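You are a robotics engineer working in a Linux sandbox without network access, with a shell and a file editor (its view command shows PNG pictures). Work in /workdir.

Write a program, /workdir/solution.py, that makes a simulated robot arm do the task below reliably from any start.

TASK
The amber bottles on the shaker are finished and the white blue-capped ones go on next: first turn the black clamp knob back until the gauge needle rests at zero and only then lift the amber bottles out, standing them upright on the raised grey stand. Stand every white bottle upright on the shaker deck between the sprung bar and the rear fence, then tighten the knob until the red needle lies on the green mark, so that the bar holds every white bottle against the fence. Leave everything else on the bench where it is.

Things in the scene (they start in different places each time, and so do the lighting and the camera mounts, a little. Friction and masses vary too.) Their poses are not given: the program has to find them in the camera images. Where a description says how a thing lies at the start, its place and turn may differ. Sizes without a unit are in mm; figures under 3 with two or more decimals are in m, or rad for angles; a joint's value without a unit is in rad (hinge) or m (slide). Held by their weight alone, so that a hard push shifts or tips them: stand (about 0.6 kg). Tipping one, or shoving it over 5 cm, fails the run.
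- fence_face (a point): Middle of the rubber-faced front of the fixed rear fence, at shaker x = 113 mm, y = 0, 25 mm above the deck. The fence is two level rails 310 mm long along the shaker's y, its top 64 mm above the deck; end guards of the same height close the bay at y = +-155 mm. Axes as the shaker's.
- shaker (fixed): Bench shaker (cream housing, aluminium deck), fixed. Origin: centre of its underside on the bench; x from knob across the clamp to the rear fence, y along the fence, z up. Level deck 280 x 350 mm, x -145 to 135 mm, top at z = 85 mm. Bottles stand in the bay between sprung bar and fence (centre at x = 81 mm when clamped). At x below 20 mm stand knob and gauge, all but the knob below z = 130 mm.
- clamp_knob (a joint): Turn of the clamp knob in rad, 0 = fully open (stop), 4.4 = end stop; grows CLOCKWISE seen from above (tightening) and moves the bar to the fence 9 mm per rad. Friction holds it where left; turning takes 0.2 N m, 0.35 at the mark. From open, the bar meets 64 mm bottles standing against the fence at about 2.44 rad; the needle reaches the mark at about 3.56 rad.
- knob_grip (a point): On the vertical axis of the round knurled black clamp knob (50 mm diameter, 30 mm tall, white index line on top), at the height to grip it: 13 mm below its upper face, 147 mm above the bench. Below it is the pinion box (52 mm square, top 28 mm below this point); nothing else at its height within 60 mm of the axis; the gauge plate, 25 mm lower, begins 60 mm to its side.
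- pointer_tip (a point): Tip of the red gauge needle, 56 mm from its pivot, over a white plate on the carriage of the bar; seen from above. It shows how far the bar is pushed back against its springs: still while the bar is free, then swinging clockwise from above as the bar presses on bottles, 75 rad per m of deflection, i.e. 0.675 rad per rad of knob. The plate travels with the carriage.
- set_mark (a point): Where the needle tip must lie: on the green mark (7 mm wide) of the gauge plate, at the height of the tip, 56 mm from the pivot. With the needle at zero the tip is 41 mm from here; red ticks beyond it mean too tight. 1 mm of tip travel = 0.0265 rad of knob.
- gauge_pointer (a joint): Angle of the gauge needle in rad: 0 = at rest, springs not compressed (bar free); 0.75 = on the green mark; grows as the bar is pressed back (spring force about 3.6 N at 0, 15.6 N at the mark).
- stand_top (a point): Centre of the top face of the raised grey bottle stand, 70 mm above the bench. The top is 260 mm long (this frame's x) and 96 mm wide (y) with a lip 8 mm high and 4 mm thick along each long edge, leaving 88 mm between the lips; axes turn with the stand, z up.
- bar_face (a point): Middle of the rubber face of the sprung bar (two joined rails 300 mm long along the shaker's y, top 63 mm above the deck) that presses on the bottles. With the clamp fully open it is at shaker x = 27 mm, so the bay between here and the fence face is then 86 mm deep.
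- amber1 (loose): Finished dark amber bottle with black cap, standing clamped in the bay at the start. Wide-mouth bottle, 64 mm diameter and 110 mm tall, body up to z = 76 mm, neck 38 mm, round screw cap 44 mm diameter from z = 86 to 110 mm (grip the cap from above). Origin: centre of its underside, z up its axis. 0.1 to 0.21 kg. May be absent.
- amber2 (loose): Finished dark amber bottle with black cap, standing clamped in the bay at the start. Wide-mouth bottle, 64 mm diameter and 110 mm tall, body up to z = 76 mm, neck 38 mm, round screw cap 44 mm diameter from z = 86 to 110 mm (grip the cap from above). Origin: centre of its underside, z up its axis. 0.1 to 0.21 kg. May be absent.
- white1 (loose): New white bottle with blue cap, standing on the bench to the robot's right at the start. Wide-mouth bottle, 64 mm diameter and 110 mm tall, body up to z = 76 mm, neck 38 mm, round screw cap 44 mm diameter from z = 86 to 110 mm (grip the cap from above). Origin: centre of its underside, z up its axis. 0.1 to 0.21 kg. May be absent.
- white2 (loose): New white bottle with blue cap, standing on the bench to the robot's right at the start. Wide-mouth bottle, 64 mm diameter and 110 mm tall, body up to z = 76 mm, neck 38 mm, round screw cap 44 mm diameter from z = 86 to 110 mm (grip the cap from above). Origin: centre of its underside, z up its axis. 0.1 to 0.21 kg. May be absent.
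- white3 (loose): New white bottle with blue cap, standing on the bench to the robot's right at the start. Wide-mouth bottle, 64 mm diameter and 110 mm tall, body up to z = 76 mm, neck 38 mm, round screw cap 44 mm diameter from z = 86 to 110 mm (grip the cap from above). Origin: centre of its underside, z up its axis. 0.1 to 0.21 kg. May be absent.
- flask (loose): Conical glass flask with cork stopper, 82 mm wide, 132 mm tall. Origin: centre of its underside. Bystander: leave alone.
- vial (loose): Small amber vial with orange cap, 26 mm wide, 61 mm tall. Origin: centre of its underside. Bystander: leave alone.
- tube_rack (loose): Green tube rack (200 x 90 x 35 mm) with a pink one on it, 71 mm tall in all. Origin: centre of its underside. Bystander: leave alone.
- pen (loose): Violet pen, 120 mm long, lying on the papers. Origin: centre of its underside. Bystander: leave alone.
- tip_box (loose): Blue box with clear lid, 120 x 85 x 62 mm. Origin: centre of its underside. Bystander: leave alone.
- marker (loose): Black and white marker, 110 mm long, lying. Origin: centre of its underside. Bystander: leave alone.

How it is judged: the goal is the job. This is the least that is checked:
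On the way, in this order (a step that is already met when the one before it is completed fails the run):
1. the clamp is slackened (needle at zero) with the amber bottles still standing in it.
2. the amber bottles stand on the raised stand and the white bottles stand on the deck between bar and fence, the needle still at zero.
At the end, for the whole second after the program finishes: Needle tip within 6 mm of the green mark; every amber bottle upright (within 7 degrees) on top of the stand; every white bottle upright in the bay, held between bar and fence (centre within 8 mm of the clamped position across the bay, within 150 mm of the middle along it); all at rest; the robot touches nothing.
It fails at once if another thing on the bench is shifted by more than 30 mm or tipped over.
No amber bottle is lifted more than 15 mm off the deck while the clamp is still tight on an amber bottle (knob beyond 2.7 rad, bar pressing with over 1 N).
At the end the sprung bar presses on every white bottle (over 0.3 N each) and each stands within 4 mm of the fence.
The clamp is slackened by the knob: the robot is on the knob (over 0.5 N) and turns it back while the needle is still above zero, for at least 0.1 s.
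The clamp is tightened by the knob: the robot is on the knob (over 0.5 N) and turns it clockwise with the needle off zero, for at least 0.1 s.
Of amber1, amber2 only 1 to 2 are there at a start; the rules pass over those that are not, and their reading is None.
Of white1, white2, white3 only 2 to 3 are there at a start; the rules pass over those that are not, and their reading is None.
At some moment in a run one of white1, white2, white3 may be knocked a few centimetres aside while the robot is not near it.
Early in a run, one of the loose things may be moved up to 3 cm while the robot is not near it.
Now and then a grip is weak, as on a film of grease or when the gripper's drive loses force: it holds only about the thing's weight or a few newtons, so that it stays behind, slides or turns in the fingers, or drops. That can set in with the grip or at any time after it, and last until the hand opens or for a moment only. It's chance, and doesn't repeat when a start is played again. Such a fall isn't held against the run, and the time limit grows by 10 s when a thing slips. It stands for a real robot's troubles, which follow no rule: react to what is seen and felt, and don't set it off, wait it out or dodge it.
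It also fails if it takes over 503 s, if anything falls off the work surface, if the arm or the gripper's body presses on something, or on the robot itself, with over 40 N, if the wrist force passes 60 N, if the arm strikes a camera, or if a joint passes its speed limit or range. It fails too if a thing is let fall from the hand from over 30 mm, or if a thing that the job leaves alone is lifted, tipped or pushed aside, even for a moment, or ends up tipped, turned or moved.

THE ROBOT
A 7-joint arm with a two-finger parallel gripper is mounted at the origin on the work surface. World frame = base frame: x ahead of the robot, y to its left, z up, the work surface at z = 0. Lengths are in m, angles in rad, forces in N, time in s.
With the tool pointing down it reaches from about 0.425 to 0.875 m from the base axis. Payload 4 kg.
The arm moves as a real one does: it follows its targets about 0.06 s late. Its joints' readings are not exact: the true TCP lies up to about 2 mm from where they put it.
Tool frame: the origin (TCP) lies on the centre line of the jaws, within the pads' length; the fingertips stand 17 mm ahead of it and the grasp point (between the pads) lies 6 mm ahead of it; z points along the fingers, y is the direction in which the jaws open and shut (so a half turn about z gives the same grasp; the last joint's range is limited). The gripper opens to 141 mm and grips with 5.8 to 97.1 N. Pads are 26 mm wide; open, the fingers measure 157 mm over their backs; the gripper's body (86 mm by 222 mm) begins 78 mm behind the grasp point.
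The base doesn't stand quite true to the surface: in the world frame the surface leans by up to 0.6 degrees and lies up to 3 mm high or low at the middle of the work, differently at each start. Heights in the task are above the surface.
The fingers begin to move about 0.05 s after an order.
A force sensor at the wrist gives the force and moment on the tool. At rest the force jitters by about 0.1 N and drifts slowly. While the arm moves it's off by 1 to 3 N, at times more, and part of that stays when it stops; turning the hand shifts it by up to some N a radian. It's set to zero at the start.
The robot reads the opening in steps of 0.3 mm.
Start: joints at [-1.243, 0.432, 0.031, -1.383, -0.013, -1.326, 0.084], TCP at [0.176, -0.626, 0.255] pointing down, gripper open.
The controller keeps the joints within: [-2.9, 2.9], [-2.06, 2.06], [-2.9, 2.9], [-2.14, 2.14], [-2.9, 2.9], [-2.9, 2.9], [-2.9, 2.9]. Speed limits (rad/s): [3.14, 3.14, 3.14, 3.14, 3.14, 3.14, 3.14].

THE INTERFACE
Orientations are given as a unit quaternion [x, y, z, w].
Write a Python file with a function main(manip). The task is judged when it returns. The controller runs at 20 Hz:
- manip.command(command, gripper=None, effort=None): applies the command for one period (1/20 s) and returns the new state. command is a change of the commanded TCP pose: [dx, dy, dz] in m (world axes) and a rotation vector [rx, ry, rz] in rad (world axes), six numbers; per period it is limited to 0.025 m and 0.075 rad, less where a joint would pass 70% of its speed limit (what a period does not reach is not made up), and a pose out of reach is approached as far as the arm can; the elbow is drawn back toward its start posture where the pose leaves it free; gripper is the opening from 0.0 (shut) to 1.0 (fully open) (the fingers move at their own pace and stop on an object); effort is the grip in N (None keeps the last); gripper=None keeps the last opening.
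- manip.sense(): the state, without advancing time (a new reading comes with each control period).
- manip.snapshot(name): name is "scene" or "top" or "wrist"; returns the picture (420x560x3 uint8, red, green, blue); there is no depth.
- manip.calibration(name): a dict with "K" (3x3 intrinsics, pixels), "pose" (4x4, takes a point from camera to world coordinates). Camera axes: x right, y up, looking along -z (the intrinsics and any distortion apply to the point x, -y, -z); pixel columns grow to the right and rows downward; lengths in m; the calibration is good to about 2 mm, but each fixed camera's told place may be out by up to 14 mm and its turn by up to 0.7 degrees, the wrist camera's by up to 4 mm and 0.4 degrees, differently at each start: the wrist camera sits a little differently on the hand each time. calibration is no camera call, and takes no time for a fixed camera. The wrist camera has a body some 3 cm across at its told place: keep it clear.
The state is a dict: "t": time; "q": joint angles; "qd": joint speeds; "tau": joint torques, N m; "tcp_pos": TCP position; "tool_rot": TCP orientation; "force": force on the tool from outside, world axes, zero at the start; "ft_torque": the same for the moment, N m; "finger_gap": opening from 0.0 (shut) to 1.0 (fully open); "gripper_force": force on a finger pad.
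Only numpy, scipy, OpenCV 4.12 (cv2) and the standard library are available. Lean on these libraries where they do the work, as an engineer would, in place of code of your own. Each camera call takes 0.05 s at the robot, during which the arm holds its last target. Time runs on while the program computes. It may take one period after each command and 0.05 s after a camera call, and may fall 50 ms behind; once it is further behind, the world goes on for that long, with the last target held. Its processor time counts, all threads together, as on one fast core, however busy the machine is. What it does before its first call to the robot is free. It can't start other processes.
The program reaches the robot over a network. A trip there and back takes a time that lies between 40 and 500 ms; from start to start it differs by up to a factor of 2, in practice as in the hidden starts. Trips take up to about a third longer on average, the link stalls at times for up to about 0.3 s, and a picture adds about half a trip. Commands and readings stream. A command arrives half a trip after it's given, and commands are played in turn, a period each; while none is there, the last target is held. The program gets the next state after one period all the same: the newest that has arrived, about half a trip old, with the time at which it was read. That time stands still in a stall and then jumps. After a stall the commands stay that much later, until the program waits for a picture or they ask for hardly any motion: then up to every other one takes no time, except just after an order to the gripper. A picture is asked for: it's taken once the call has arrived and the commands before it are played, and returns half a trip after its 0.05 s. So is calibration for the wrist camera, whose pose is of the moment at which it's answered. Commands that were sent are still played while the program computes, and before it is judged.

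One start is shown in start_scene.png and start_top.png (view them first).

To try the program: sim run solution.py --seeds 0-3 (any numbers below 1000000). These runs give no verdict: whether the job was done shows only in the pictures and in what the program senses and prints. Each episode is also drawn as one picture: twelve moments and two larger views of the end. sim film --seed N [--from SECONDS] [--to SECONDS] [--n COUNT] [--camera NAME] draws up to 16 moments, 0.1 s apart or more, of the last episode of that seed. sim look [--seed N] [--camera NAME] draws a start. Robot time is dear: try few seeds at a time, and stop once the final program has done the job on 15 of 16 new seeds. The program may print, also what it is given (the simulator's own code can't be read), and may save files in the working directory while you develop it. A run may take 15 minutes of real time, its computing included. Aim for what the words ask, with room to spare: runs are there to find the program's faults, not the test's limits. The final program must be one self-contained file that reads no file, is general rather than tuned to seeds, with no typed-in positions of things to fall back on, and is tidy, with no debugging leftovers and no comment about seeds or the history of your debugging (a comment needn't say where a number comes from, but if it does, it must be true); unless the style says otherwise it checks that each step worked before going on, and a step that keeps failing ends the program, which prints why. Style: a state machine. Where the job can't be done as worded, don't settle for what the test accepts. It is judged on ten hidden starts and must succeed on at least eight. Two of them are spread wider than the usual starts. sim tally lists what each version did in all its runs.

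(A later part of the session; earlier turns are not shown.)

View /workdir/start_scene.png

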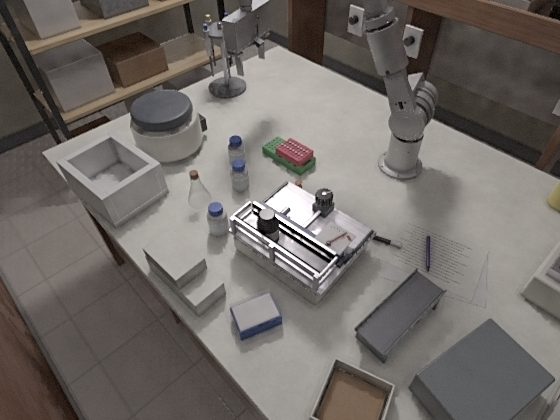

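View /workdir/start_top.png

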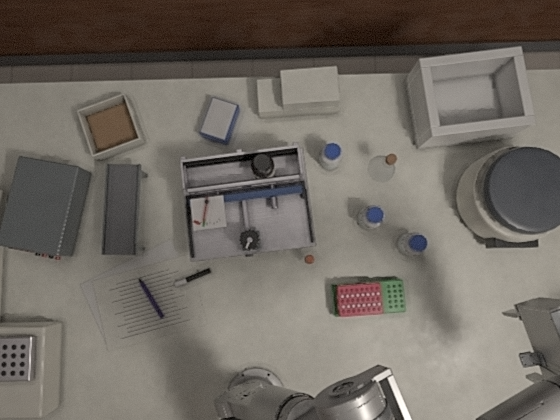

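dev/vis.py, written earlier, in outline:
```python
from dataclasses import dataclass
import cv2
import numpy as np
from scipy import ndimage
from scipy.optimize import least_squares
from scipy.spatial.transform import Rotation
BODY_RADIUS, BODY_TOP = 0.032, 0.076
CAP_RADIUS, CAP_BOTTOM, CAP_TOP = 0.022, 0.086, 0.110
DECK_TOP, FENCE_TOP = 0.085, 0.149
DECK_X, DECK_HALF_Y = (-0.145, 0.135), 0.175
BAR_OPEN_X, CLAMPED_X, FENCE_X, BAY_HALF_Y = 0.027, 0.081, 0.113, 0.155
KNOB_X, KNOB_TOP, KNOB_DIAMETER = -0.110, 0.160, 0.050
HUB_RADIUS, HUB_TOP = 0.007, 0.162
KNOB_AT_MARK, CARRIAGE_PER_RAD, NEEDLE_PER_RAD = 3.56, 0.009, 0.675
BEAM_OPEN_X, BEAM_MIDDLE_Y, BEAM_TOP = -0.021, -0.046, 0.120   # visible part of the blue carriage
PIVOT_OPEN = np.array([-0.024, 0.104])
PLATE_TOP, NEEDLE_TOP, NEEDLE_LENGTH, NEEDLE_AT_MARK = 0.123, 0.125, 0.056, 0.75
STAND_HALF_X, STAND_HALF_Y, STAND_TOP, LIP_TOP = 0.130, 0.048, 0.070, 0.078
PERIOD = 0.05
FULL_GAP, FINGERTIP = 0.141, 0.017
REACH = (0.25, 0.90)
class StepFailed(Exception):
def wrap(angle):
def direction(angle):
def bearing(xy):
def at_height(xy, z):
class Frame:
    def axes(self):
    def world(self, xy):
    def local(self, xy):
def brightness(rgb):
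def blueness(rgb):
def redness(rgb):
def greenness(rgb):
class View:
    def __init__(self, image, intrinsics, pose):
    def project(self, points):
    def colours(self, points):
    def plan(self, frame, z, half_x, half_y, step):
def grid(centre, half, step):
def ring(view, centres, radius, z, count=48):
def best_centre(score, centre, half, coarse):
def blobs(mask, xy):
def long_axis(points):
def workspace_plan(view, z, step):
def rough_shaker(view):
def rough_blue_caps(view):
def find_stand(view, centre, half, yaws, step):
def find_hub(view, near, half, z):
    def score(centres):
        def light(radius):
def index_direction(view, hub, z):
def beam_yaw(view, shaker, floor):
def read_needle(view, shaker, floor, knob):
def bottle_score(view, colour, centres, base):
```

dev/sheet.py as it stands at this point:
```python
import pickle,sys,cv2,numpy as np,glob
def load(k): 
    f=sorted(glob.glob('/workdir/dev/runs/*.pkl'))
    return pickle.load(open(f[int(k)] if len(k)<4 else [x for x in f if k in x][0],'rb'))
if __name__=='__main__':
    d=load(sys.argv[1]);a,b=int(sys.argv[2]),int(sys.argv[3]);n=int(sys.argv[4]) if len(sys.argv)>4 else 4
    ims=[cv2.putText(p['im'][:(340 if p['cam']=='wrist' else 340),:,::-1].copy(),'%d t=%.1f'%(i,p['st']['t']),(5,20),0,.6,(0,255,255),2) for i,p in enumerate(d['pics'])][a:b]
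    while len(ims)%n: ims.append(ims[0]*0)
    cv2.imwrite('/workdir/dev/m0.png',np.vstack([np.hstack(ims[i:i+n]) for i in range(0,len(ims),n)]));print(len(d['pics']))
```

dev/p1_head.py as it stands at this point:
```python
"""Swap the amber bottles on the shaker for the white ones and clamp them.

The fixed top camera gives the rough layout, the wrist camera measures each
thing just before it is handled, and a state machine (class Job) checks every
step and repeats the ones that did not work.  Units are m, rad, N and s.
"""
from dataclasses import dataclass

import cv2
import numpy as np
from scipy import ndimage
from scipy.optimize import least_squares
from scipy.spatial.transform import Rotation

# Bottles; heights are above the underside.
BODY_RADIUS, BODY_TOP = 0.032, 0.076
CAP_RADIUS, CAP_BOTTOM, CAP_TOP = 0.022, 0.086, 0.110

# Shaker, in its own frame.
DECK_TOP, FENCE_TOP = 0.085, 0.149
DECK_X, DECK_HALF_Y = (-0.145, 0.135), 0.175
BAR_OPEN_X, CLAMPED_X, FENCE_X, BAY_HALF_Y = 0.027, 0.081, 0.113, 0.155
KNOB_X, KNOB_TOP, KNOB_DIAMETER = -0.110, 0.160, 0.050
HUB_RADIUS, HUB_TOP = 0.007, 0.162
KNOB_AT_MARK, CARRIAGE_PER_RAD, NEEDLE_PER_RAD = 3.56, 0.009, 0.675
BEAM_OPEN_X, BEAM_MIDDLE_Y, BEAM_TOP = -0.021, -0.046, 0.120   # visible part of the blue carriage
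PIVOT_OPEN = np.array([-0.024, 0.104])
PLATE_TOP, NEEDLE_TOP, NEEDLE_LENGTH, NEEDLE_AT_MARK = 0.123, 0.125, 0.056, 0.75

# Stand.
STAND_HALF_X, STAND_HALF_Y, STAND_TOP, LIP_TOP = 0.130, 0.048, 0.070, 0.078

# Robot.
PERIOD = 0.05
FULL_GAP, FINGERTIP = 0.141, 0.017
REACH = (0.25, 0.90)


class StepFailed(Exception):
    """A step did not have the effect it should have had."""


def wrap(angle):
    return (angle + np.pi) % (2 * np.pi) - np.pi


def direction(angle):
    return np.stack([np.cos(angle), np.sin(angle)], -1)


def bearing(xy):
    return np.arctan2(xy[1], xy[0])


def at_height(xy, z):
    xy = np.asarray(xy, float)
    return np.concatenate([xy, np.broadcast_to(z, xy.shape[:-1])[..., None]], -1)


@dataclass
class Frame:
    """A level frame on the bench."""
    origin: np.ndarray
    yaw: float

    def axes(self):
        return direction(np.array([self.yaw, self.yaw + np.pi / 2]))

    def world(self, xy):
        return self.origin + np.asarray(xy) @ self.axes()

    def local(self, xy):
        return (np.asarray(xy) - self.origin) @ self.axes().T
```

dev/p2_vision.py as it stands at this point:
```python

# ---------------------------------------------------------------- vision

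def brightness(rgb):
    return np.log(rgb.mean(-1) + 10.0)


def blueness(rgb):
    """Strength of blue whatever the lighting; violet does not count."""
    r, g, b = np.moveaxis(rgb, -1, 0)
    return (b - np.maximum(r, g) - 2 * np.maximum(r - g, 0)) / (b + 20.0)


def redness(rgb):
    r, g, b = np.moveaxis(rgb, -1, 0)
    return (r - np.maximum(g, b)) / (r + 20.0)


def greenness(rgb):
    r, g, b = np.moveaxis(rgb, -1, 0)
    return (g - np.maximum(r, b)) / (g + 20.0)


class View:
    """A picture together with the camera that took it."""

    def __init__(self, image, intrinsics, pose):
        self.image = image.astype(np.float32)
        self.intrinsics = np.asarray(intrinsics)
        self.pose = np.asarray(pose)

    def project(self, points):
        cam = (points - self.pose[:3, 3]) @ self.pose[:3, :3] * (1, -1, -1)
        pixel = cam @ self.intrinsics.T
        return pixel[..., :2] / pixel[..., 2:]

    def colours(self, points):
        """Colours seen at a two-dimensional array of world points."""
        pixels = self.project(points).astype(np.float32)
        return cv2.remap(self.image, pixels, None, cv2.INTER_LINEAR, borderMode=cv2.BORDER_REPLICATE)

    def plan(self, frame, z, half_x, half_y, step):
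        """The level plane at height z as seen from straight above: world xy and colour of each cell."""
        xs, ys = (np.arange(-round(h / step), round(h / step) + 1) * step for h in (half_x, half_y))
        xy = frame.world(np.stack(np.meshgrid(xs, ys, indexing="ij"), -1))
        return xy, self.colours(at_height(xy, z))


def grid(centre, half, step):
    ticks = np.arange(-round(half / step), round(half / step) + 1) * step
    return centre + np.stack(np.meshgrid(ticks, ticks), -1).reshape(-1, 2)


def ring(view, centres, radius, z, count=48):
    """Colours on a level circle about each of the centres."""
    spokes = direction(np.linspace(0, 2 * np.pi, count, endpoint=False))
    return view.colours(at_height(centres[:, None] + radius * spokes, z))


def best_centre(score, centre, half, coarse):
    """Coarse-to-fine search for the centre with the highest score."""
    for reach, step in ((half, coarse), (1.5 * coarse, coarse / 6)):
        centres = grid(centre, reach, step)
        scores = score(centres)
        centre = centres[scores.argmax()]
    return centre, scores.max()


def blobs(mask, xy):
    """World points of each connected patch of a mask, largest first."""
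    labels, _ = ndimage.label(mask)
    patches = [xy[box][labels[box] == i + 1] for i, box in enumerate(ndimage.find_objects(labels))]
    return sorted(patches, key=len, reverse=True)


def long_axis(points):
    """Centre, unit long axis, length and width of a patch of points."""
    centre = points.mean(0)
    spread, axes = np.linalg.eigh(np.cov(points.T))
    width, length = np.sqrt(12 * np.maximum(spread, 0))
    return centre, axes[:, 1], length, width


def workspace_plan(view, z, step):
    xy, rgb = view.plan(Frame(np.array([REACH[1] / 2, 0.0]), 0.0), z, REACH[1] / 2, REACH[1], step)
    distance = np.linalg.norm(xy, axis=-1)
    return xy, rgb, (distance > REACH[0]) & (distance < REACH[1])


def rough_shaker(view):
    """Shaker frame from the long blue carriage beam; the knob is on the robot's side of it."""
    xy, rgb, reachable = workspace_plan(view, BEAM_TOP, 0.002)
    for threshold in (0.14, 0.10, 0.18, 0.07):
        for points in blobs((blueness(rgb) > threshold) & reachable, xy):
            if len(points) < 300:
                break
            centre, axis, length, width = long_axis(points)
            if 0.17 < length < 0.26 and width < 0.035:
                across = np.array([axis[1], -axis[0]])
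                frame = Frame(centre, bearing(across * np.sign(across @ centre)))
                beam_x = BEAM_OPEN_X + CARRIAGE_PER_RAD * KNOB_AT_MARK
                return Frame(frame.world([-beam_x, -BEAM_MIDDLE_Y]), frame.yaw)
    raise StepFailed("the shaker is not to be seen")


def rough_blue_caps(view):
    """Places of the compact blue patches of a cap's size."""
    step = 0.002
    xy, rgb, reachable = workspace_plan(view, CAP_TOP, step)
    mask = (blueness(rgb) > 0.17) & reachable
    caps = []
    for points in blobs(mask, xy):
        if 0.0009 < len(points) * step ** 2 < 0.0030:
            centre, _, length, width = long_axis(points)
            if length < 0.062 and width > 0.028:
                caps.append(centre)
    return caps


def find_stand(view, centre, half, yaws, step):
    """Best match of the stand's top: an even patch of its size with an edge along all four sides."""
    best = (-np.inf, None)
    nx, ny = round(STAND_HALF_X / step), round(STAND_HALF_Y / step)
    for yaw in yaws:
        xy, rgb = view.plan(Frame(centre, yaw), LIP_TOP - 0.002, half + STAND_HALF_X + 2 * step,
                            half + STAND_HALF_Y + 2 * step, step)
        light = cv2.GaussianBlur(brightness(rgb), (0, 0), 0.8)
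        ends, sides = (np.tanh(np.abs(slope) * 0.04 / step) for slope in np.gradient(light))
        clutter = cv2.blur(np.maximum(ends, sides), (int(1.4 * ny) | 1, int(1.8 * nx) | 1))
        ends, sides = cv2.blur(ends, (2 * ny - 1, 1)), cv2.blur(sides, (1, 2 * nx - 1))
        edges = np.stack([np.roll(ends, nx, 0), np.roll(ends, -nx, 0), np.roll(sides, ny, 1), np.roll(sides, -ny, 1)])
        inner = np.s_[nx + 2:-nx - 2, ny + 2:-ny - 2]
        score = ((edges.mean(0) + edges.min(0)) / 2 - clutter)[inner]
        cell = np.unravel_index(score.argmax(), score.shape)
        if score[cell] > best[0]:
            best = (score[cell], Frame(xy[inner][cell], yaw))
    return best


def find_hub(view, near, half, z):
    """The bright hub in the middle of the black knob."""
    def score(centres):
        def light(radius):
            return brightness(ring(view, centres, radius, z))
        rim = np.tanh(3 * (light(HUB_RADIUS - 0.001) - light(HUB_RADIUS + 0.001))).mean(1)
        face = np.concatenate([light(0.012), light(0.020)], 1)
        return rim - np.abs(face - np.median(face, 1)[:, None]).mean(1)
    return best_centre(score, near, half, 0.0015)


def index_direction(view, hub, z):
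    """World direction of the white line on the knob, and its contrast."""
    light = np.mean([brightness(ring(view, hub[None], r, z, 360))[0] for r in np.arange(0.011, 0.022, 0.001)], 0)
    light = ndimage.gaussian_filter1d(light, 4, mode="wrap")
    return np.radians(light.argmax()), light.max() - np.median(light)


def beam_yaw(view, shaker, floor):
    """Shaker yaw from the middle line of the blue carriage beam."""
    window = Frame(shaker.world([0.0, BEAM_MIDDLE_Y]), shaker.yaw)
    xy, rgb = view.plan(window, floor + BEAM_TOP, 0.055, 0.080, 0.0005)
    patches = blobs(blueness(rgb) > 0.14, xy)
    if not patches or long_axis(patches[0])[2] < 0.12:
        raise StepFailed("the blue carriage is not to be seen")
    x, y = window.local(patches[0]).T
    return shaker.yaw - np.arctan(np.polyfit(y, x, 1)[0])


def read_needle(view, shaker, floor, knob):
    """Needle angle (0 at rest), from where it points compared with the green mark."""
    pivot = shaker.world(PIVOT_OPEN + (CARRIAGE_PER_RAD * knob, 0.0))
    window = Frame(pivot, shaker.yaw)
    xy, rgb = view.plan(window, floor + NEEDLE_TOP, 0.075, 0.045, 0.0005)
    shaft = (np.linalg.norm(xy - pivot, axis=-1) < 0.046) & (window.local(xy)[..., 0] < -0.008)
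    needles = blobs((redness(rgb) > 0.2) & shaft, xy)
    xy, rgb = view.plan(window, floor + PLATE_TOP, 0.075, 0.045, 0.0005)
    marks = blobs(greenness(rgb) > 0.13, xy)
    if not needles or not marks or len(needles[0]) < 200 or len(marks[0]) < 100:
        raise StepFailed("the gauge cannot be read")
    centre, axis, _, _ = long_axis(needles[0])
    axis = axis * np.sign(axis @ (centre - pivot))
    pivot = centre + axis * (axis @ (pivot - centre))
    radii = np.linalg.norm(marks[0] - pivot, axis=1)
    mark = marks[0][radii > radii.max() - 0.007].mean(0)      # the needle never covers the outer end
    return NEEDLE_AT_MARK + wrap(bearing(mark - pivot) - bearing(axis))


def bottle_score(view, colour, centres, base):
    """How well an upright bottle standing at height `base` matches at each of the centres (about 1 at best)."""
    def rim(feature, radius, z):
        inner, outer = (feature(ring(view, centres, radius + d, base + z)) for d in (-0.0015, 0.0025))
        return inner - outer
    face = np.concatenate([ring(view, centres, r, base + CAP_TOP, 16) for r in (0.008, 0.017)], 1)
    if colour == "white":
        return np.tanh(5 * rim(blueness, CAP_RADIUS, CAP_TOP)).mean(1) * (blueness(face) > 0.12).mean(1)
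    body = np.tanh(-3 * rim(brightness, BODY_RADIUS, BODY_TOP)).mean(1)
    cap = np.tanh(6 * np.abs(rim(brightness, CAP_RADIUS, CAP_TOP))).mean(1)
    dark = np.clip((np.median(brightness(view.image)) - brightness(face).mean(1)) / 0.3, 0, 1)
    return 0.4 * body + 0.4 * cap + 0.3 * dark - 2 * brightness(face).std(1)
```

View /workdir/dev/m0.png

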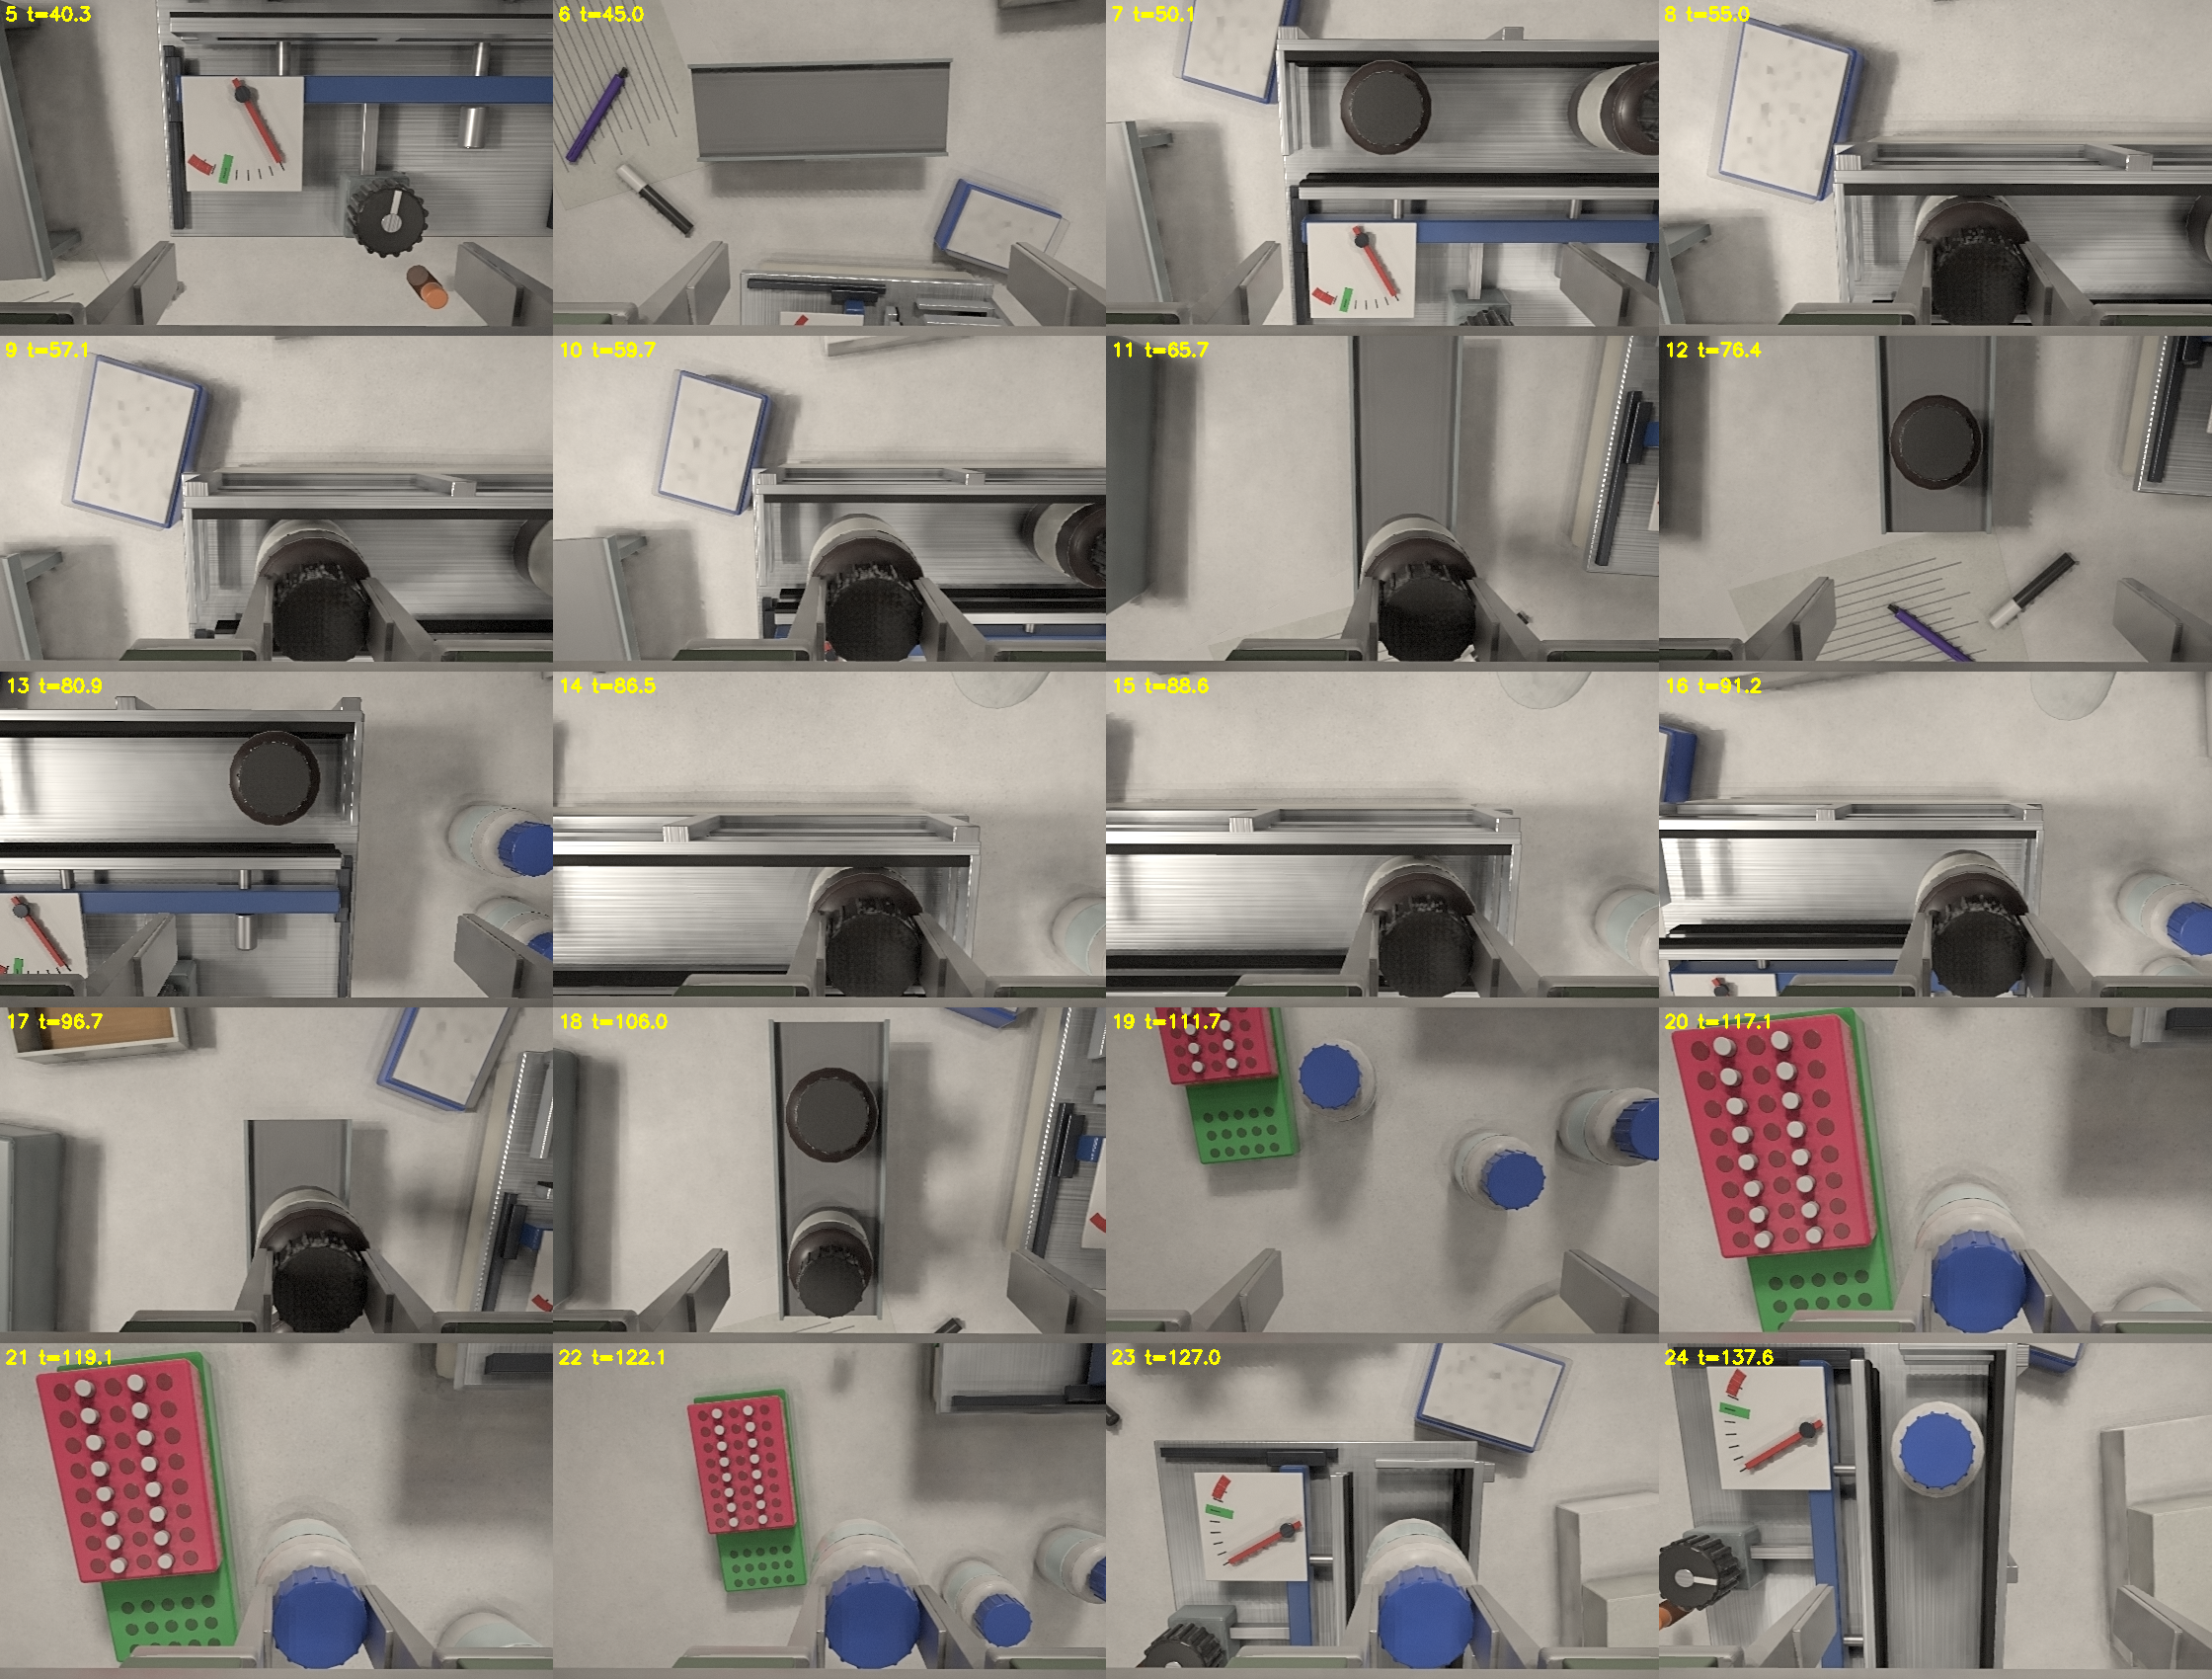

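```bash
cd /workdir; python3 - <<'E'
import re
h=open('dev/p1_head.py').read()
h=h.replace("from dataclasses import dataclass\n","from collections import Counter\nfrom dataclasses import dataclass\nfrom enum import Enum, auto\n")
h=h.replace("CAP_RADIUS, CAP_BOTTOM, CAP_TOP = 0.022, 0.086, 0.110\n","CAP_RADIUS, CAP_BOTTOM, CAP_TOP = 0.022, 0.086, 0.110\nLABEL_TOP = 0.060\n")
h=h.replace("REACH = (0.25, 0.90)\n","""REACH = (0.25, 0.90)
WRIST_ROWS = 320                    # below this row the wrist camera sees only the hand
MAX_WRIST_TURN = 2.4                # of the hand's heading from the arm's

# How the job is done.
MAX_TRIES = 4
CLEAR_Z = 0.235                     # TCP height at which the empty hand clears everything
CAP_GRIP_Z = CAP_BOTTOM + FINGERTIP  # TCP above the underside of a held bottle
KNOB_GRIP_Z = 0.152
CAP_OPENING, KNOB_OPENING = 0.070, 0.075
CAP_EFFORT, KNOB_EFFORT = 35.0, 35.0
KNOB_OPEN, KNOB_PLAY = 0.12, 0.04   # a little short of the stop; turn lost in the grip
NEEDLE_TOLERANCE = 0.035            # 2 mm at the tip
SET_DOWN_X = 0.074                  # across the bay, clear of both fence and open bar
CARRY_MARGIN = 0.025
MAX_SLIDE = 0.006
MIN_SCORE = {"white": 0.6, "amber": 0.5}
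""")
open('dev/p1_head.py','w').write(h)
v=open('dev/p2_vision.py').read()
v=v.replace('''    def colours(self, points):''','''    def shows(self, points):
        """Which points lie well inside the part of a wrist picture that the hand leaves free."""
        u, v = np.moveaxis(self.project(points), -1, 0)
        return (u > 20) & (u < self.image.shape[1] - 20) & (v > 20) & (v < WRIST_ROWS - 20)

    def colours(self, points):''')
v+='''
def find_bottles(view, colour, centres, base, threshold):
    """Upright bottles near any of the centres, as (xy, score), best first."""
    centres = centres[view.shows(at_height(centres, base + CAP_TOP))]
    if not len(centres):
        return []
    scores, found = bottle_score(view, colour, centres, base), []
    while scores.max() > 0.7 * threshold:
        peak = centres[scores.argmax()]
        xy, score = best_centre(lambda c: bottle_score(view, colour, c, base), peak, 0.004, 0.002)
        if score > threshold:
            found.append((xy, score))
        scores[np.linalg.norm(centres - peak, axis=1) < 1.7 * BODY_RADIUS] = 0
    return found


def hang(view, tool, colour):
    """How far below its proper seat a held bottle seems to hang, from the edge of its cap or label."""
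    radius, z, feature = ((CAP_RADIUS, CAP_BOTTOM, blueness) if colour == "white"
                          else (BODY_RADIUS, LABEL_TOP, lambda rgb: -brightness(rgb)))
    drops = np.arange(-0.020, 0.035, 0.0005)
    arc = direction(np.linspace(-0.7, 0.7, 25))

    def along_arc(r):
        points = at_height(np.tile(r * arc, (len(drops), 1, 1)), (CAP_GRIP_Z - z + drops)[:, None])
        return feature(view.colours(points @ tool[:3, :3].T + tool[:3, 3])).mean(1)
    contrast = ndimage.gaussian_filter1d(along_arc(radius - 0.001) - along_arc(radius + 0.001), 3)
    return drops[contrast.argmax()]

'''
open('dev/p2_vision.py','w').write(v)
E
cat dev/p1_head.py dev/p2_vision.py > dev/vis.py; cd dev; python3 - <<'E'
from vis import *
from sheet import load
d=load('0');K=d['cal']['wrist'][0]['K']
for i,p in enumerate(d['pics']):
    if p['cam']=='wrist' and p['st']['finger_gap']<.35:
        v=View(p['im'],K,p['view']);tool=p['view']@np.linalg.inv(p['mount'])
        print(i,round(hang(v,tool,'amber' if i<19 else 'white')*1000,1))
E
```

```text
8 35.0
9 -3.0
10 -20.0
11 -20.0
14 35.0
15 -20.0
16 -20.0
17 -20.0
20 2.5
21 2.5
22 2.5
23 2.5
26 0.5
27 0.5
28 0.5
29 0.0
32 0.0
33 0.0
34 0.0
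35 -0.5
```

```bash
cd /workdir/dev; python3 - <<'E'
from vis import *
from sheet import load
d=load('0');K=d['cal']['wrist'][0]['K'];ims=[]
for i in (8,11,14,17,13,7):
    p=d['pics'][i];v=View(p['im'],K,p['view']);tool=p['view']@np.linalg.inv(p['mount'])
    im=cv2.resize(p['im'][:,:,::-1],None,fx=4,fy=4,interpolation=cv2.INTER_CUBIC)
    if i in (8,11,14,17):
      for r,z,c in((.032,.076,(0,0,255)),(.032,.06,(0,255,0)),(.032,.04,(255,0,0)),(.032,.0,(255,255,0)),(.022,.11,(0,255,255))):
        pts=at_height(r*direction(np.linspace(-1,1,9)),CAP_GRIP_Z-z)@tool[:3,:3].T+tool[:3,3]
        for q in v.project(pts): cv2.circle(im,(q*4+1.5).astype(int),2,c,-1)
      ims.append(im[600:1200,950:1550])
    else: ims.append(im[150:750,1640:2240] if i==7 else im[150:750,800:1400])
cv2.imwrite('m0.png',np.vstack([np.hstack(ims[:3]),np.hstack(ims[3:])]))
E
```

View /workdir/dev/m0.png

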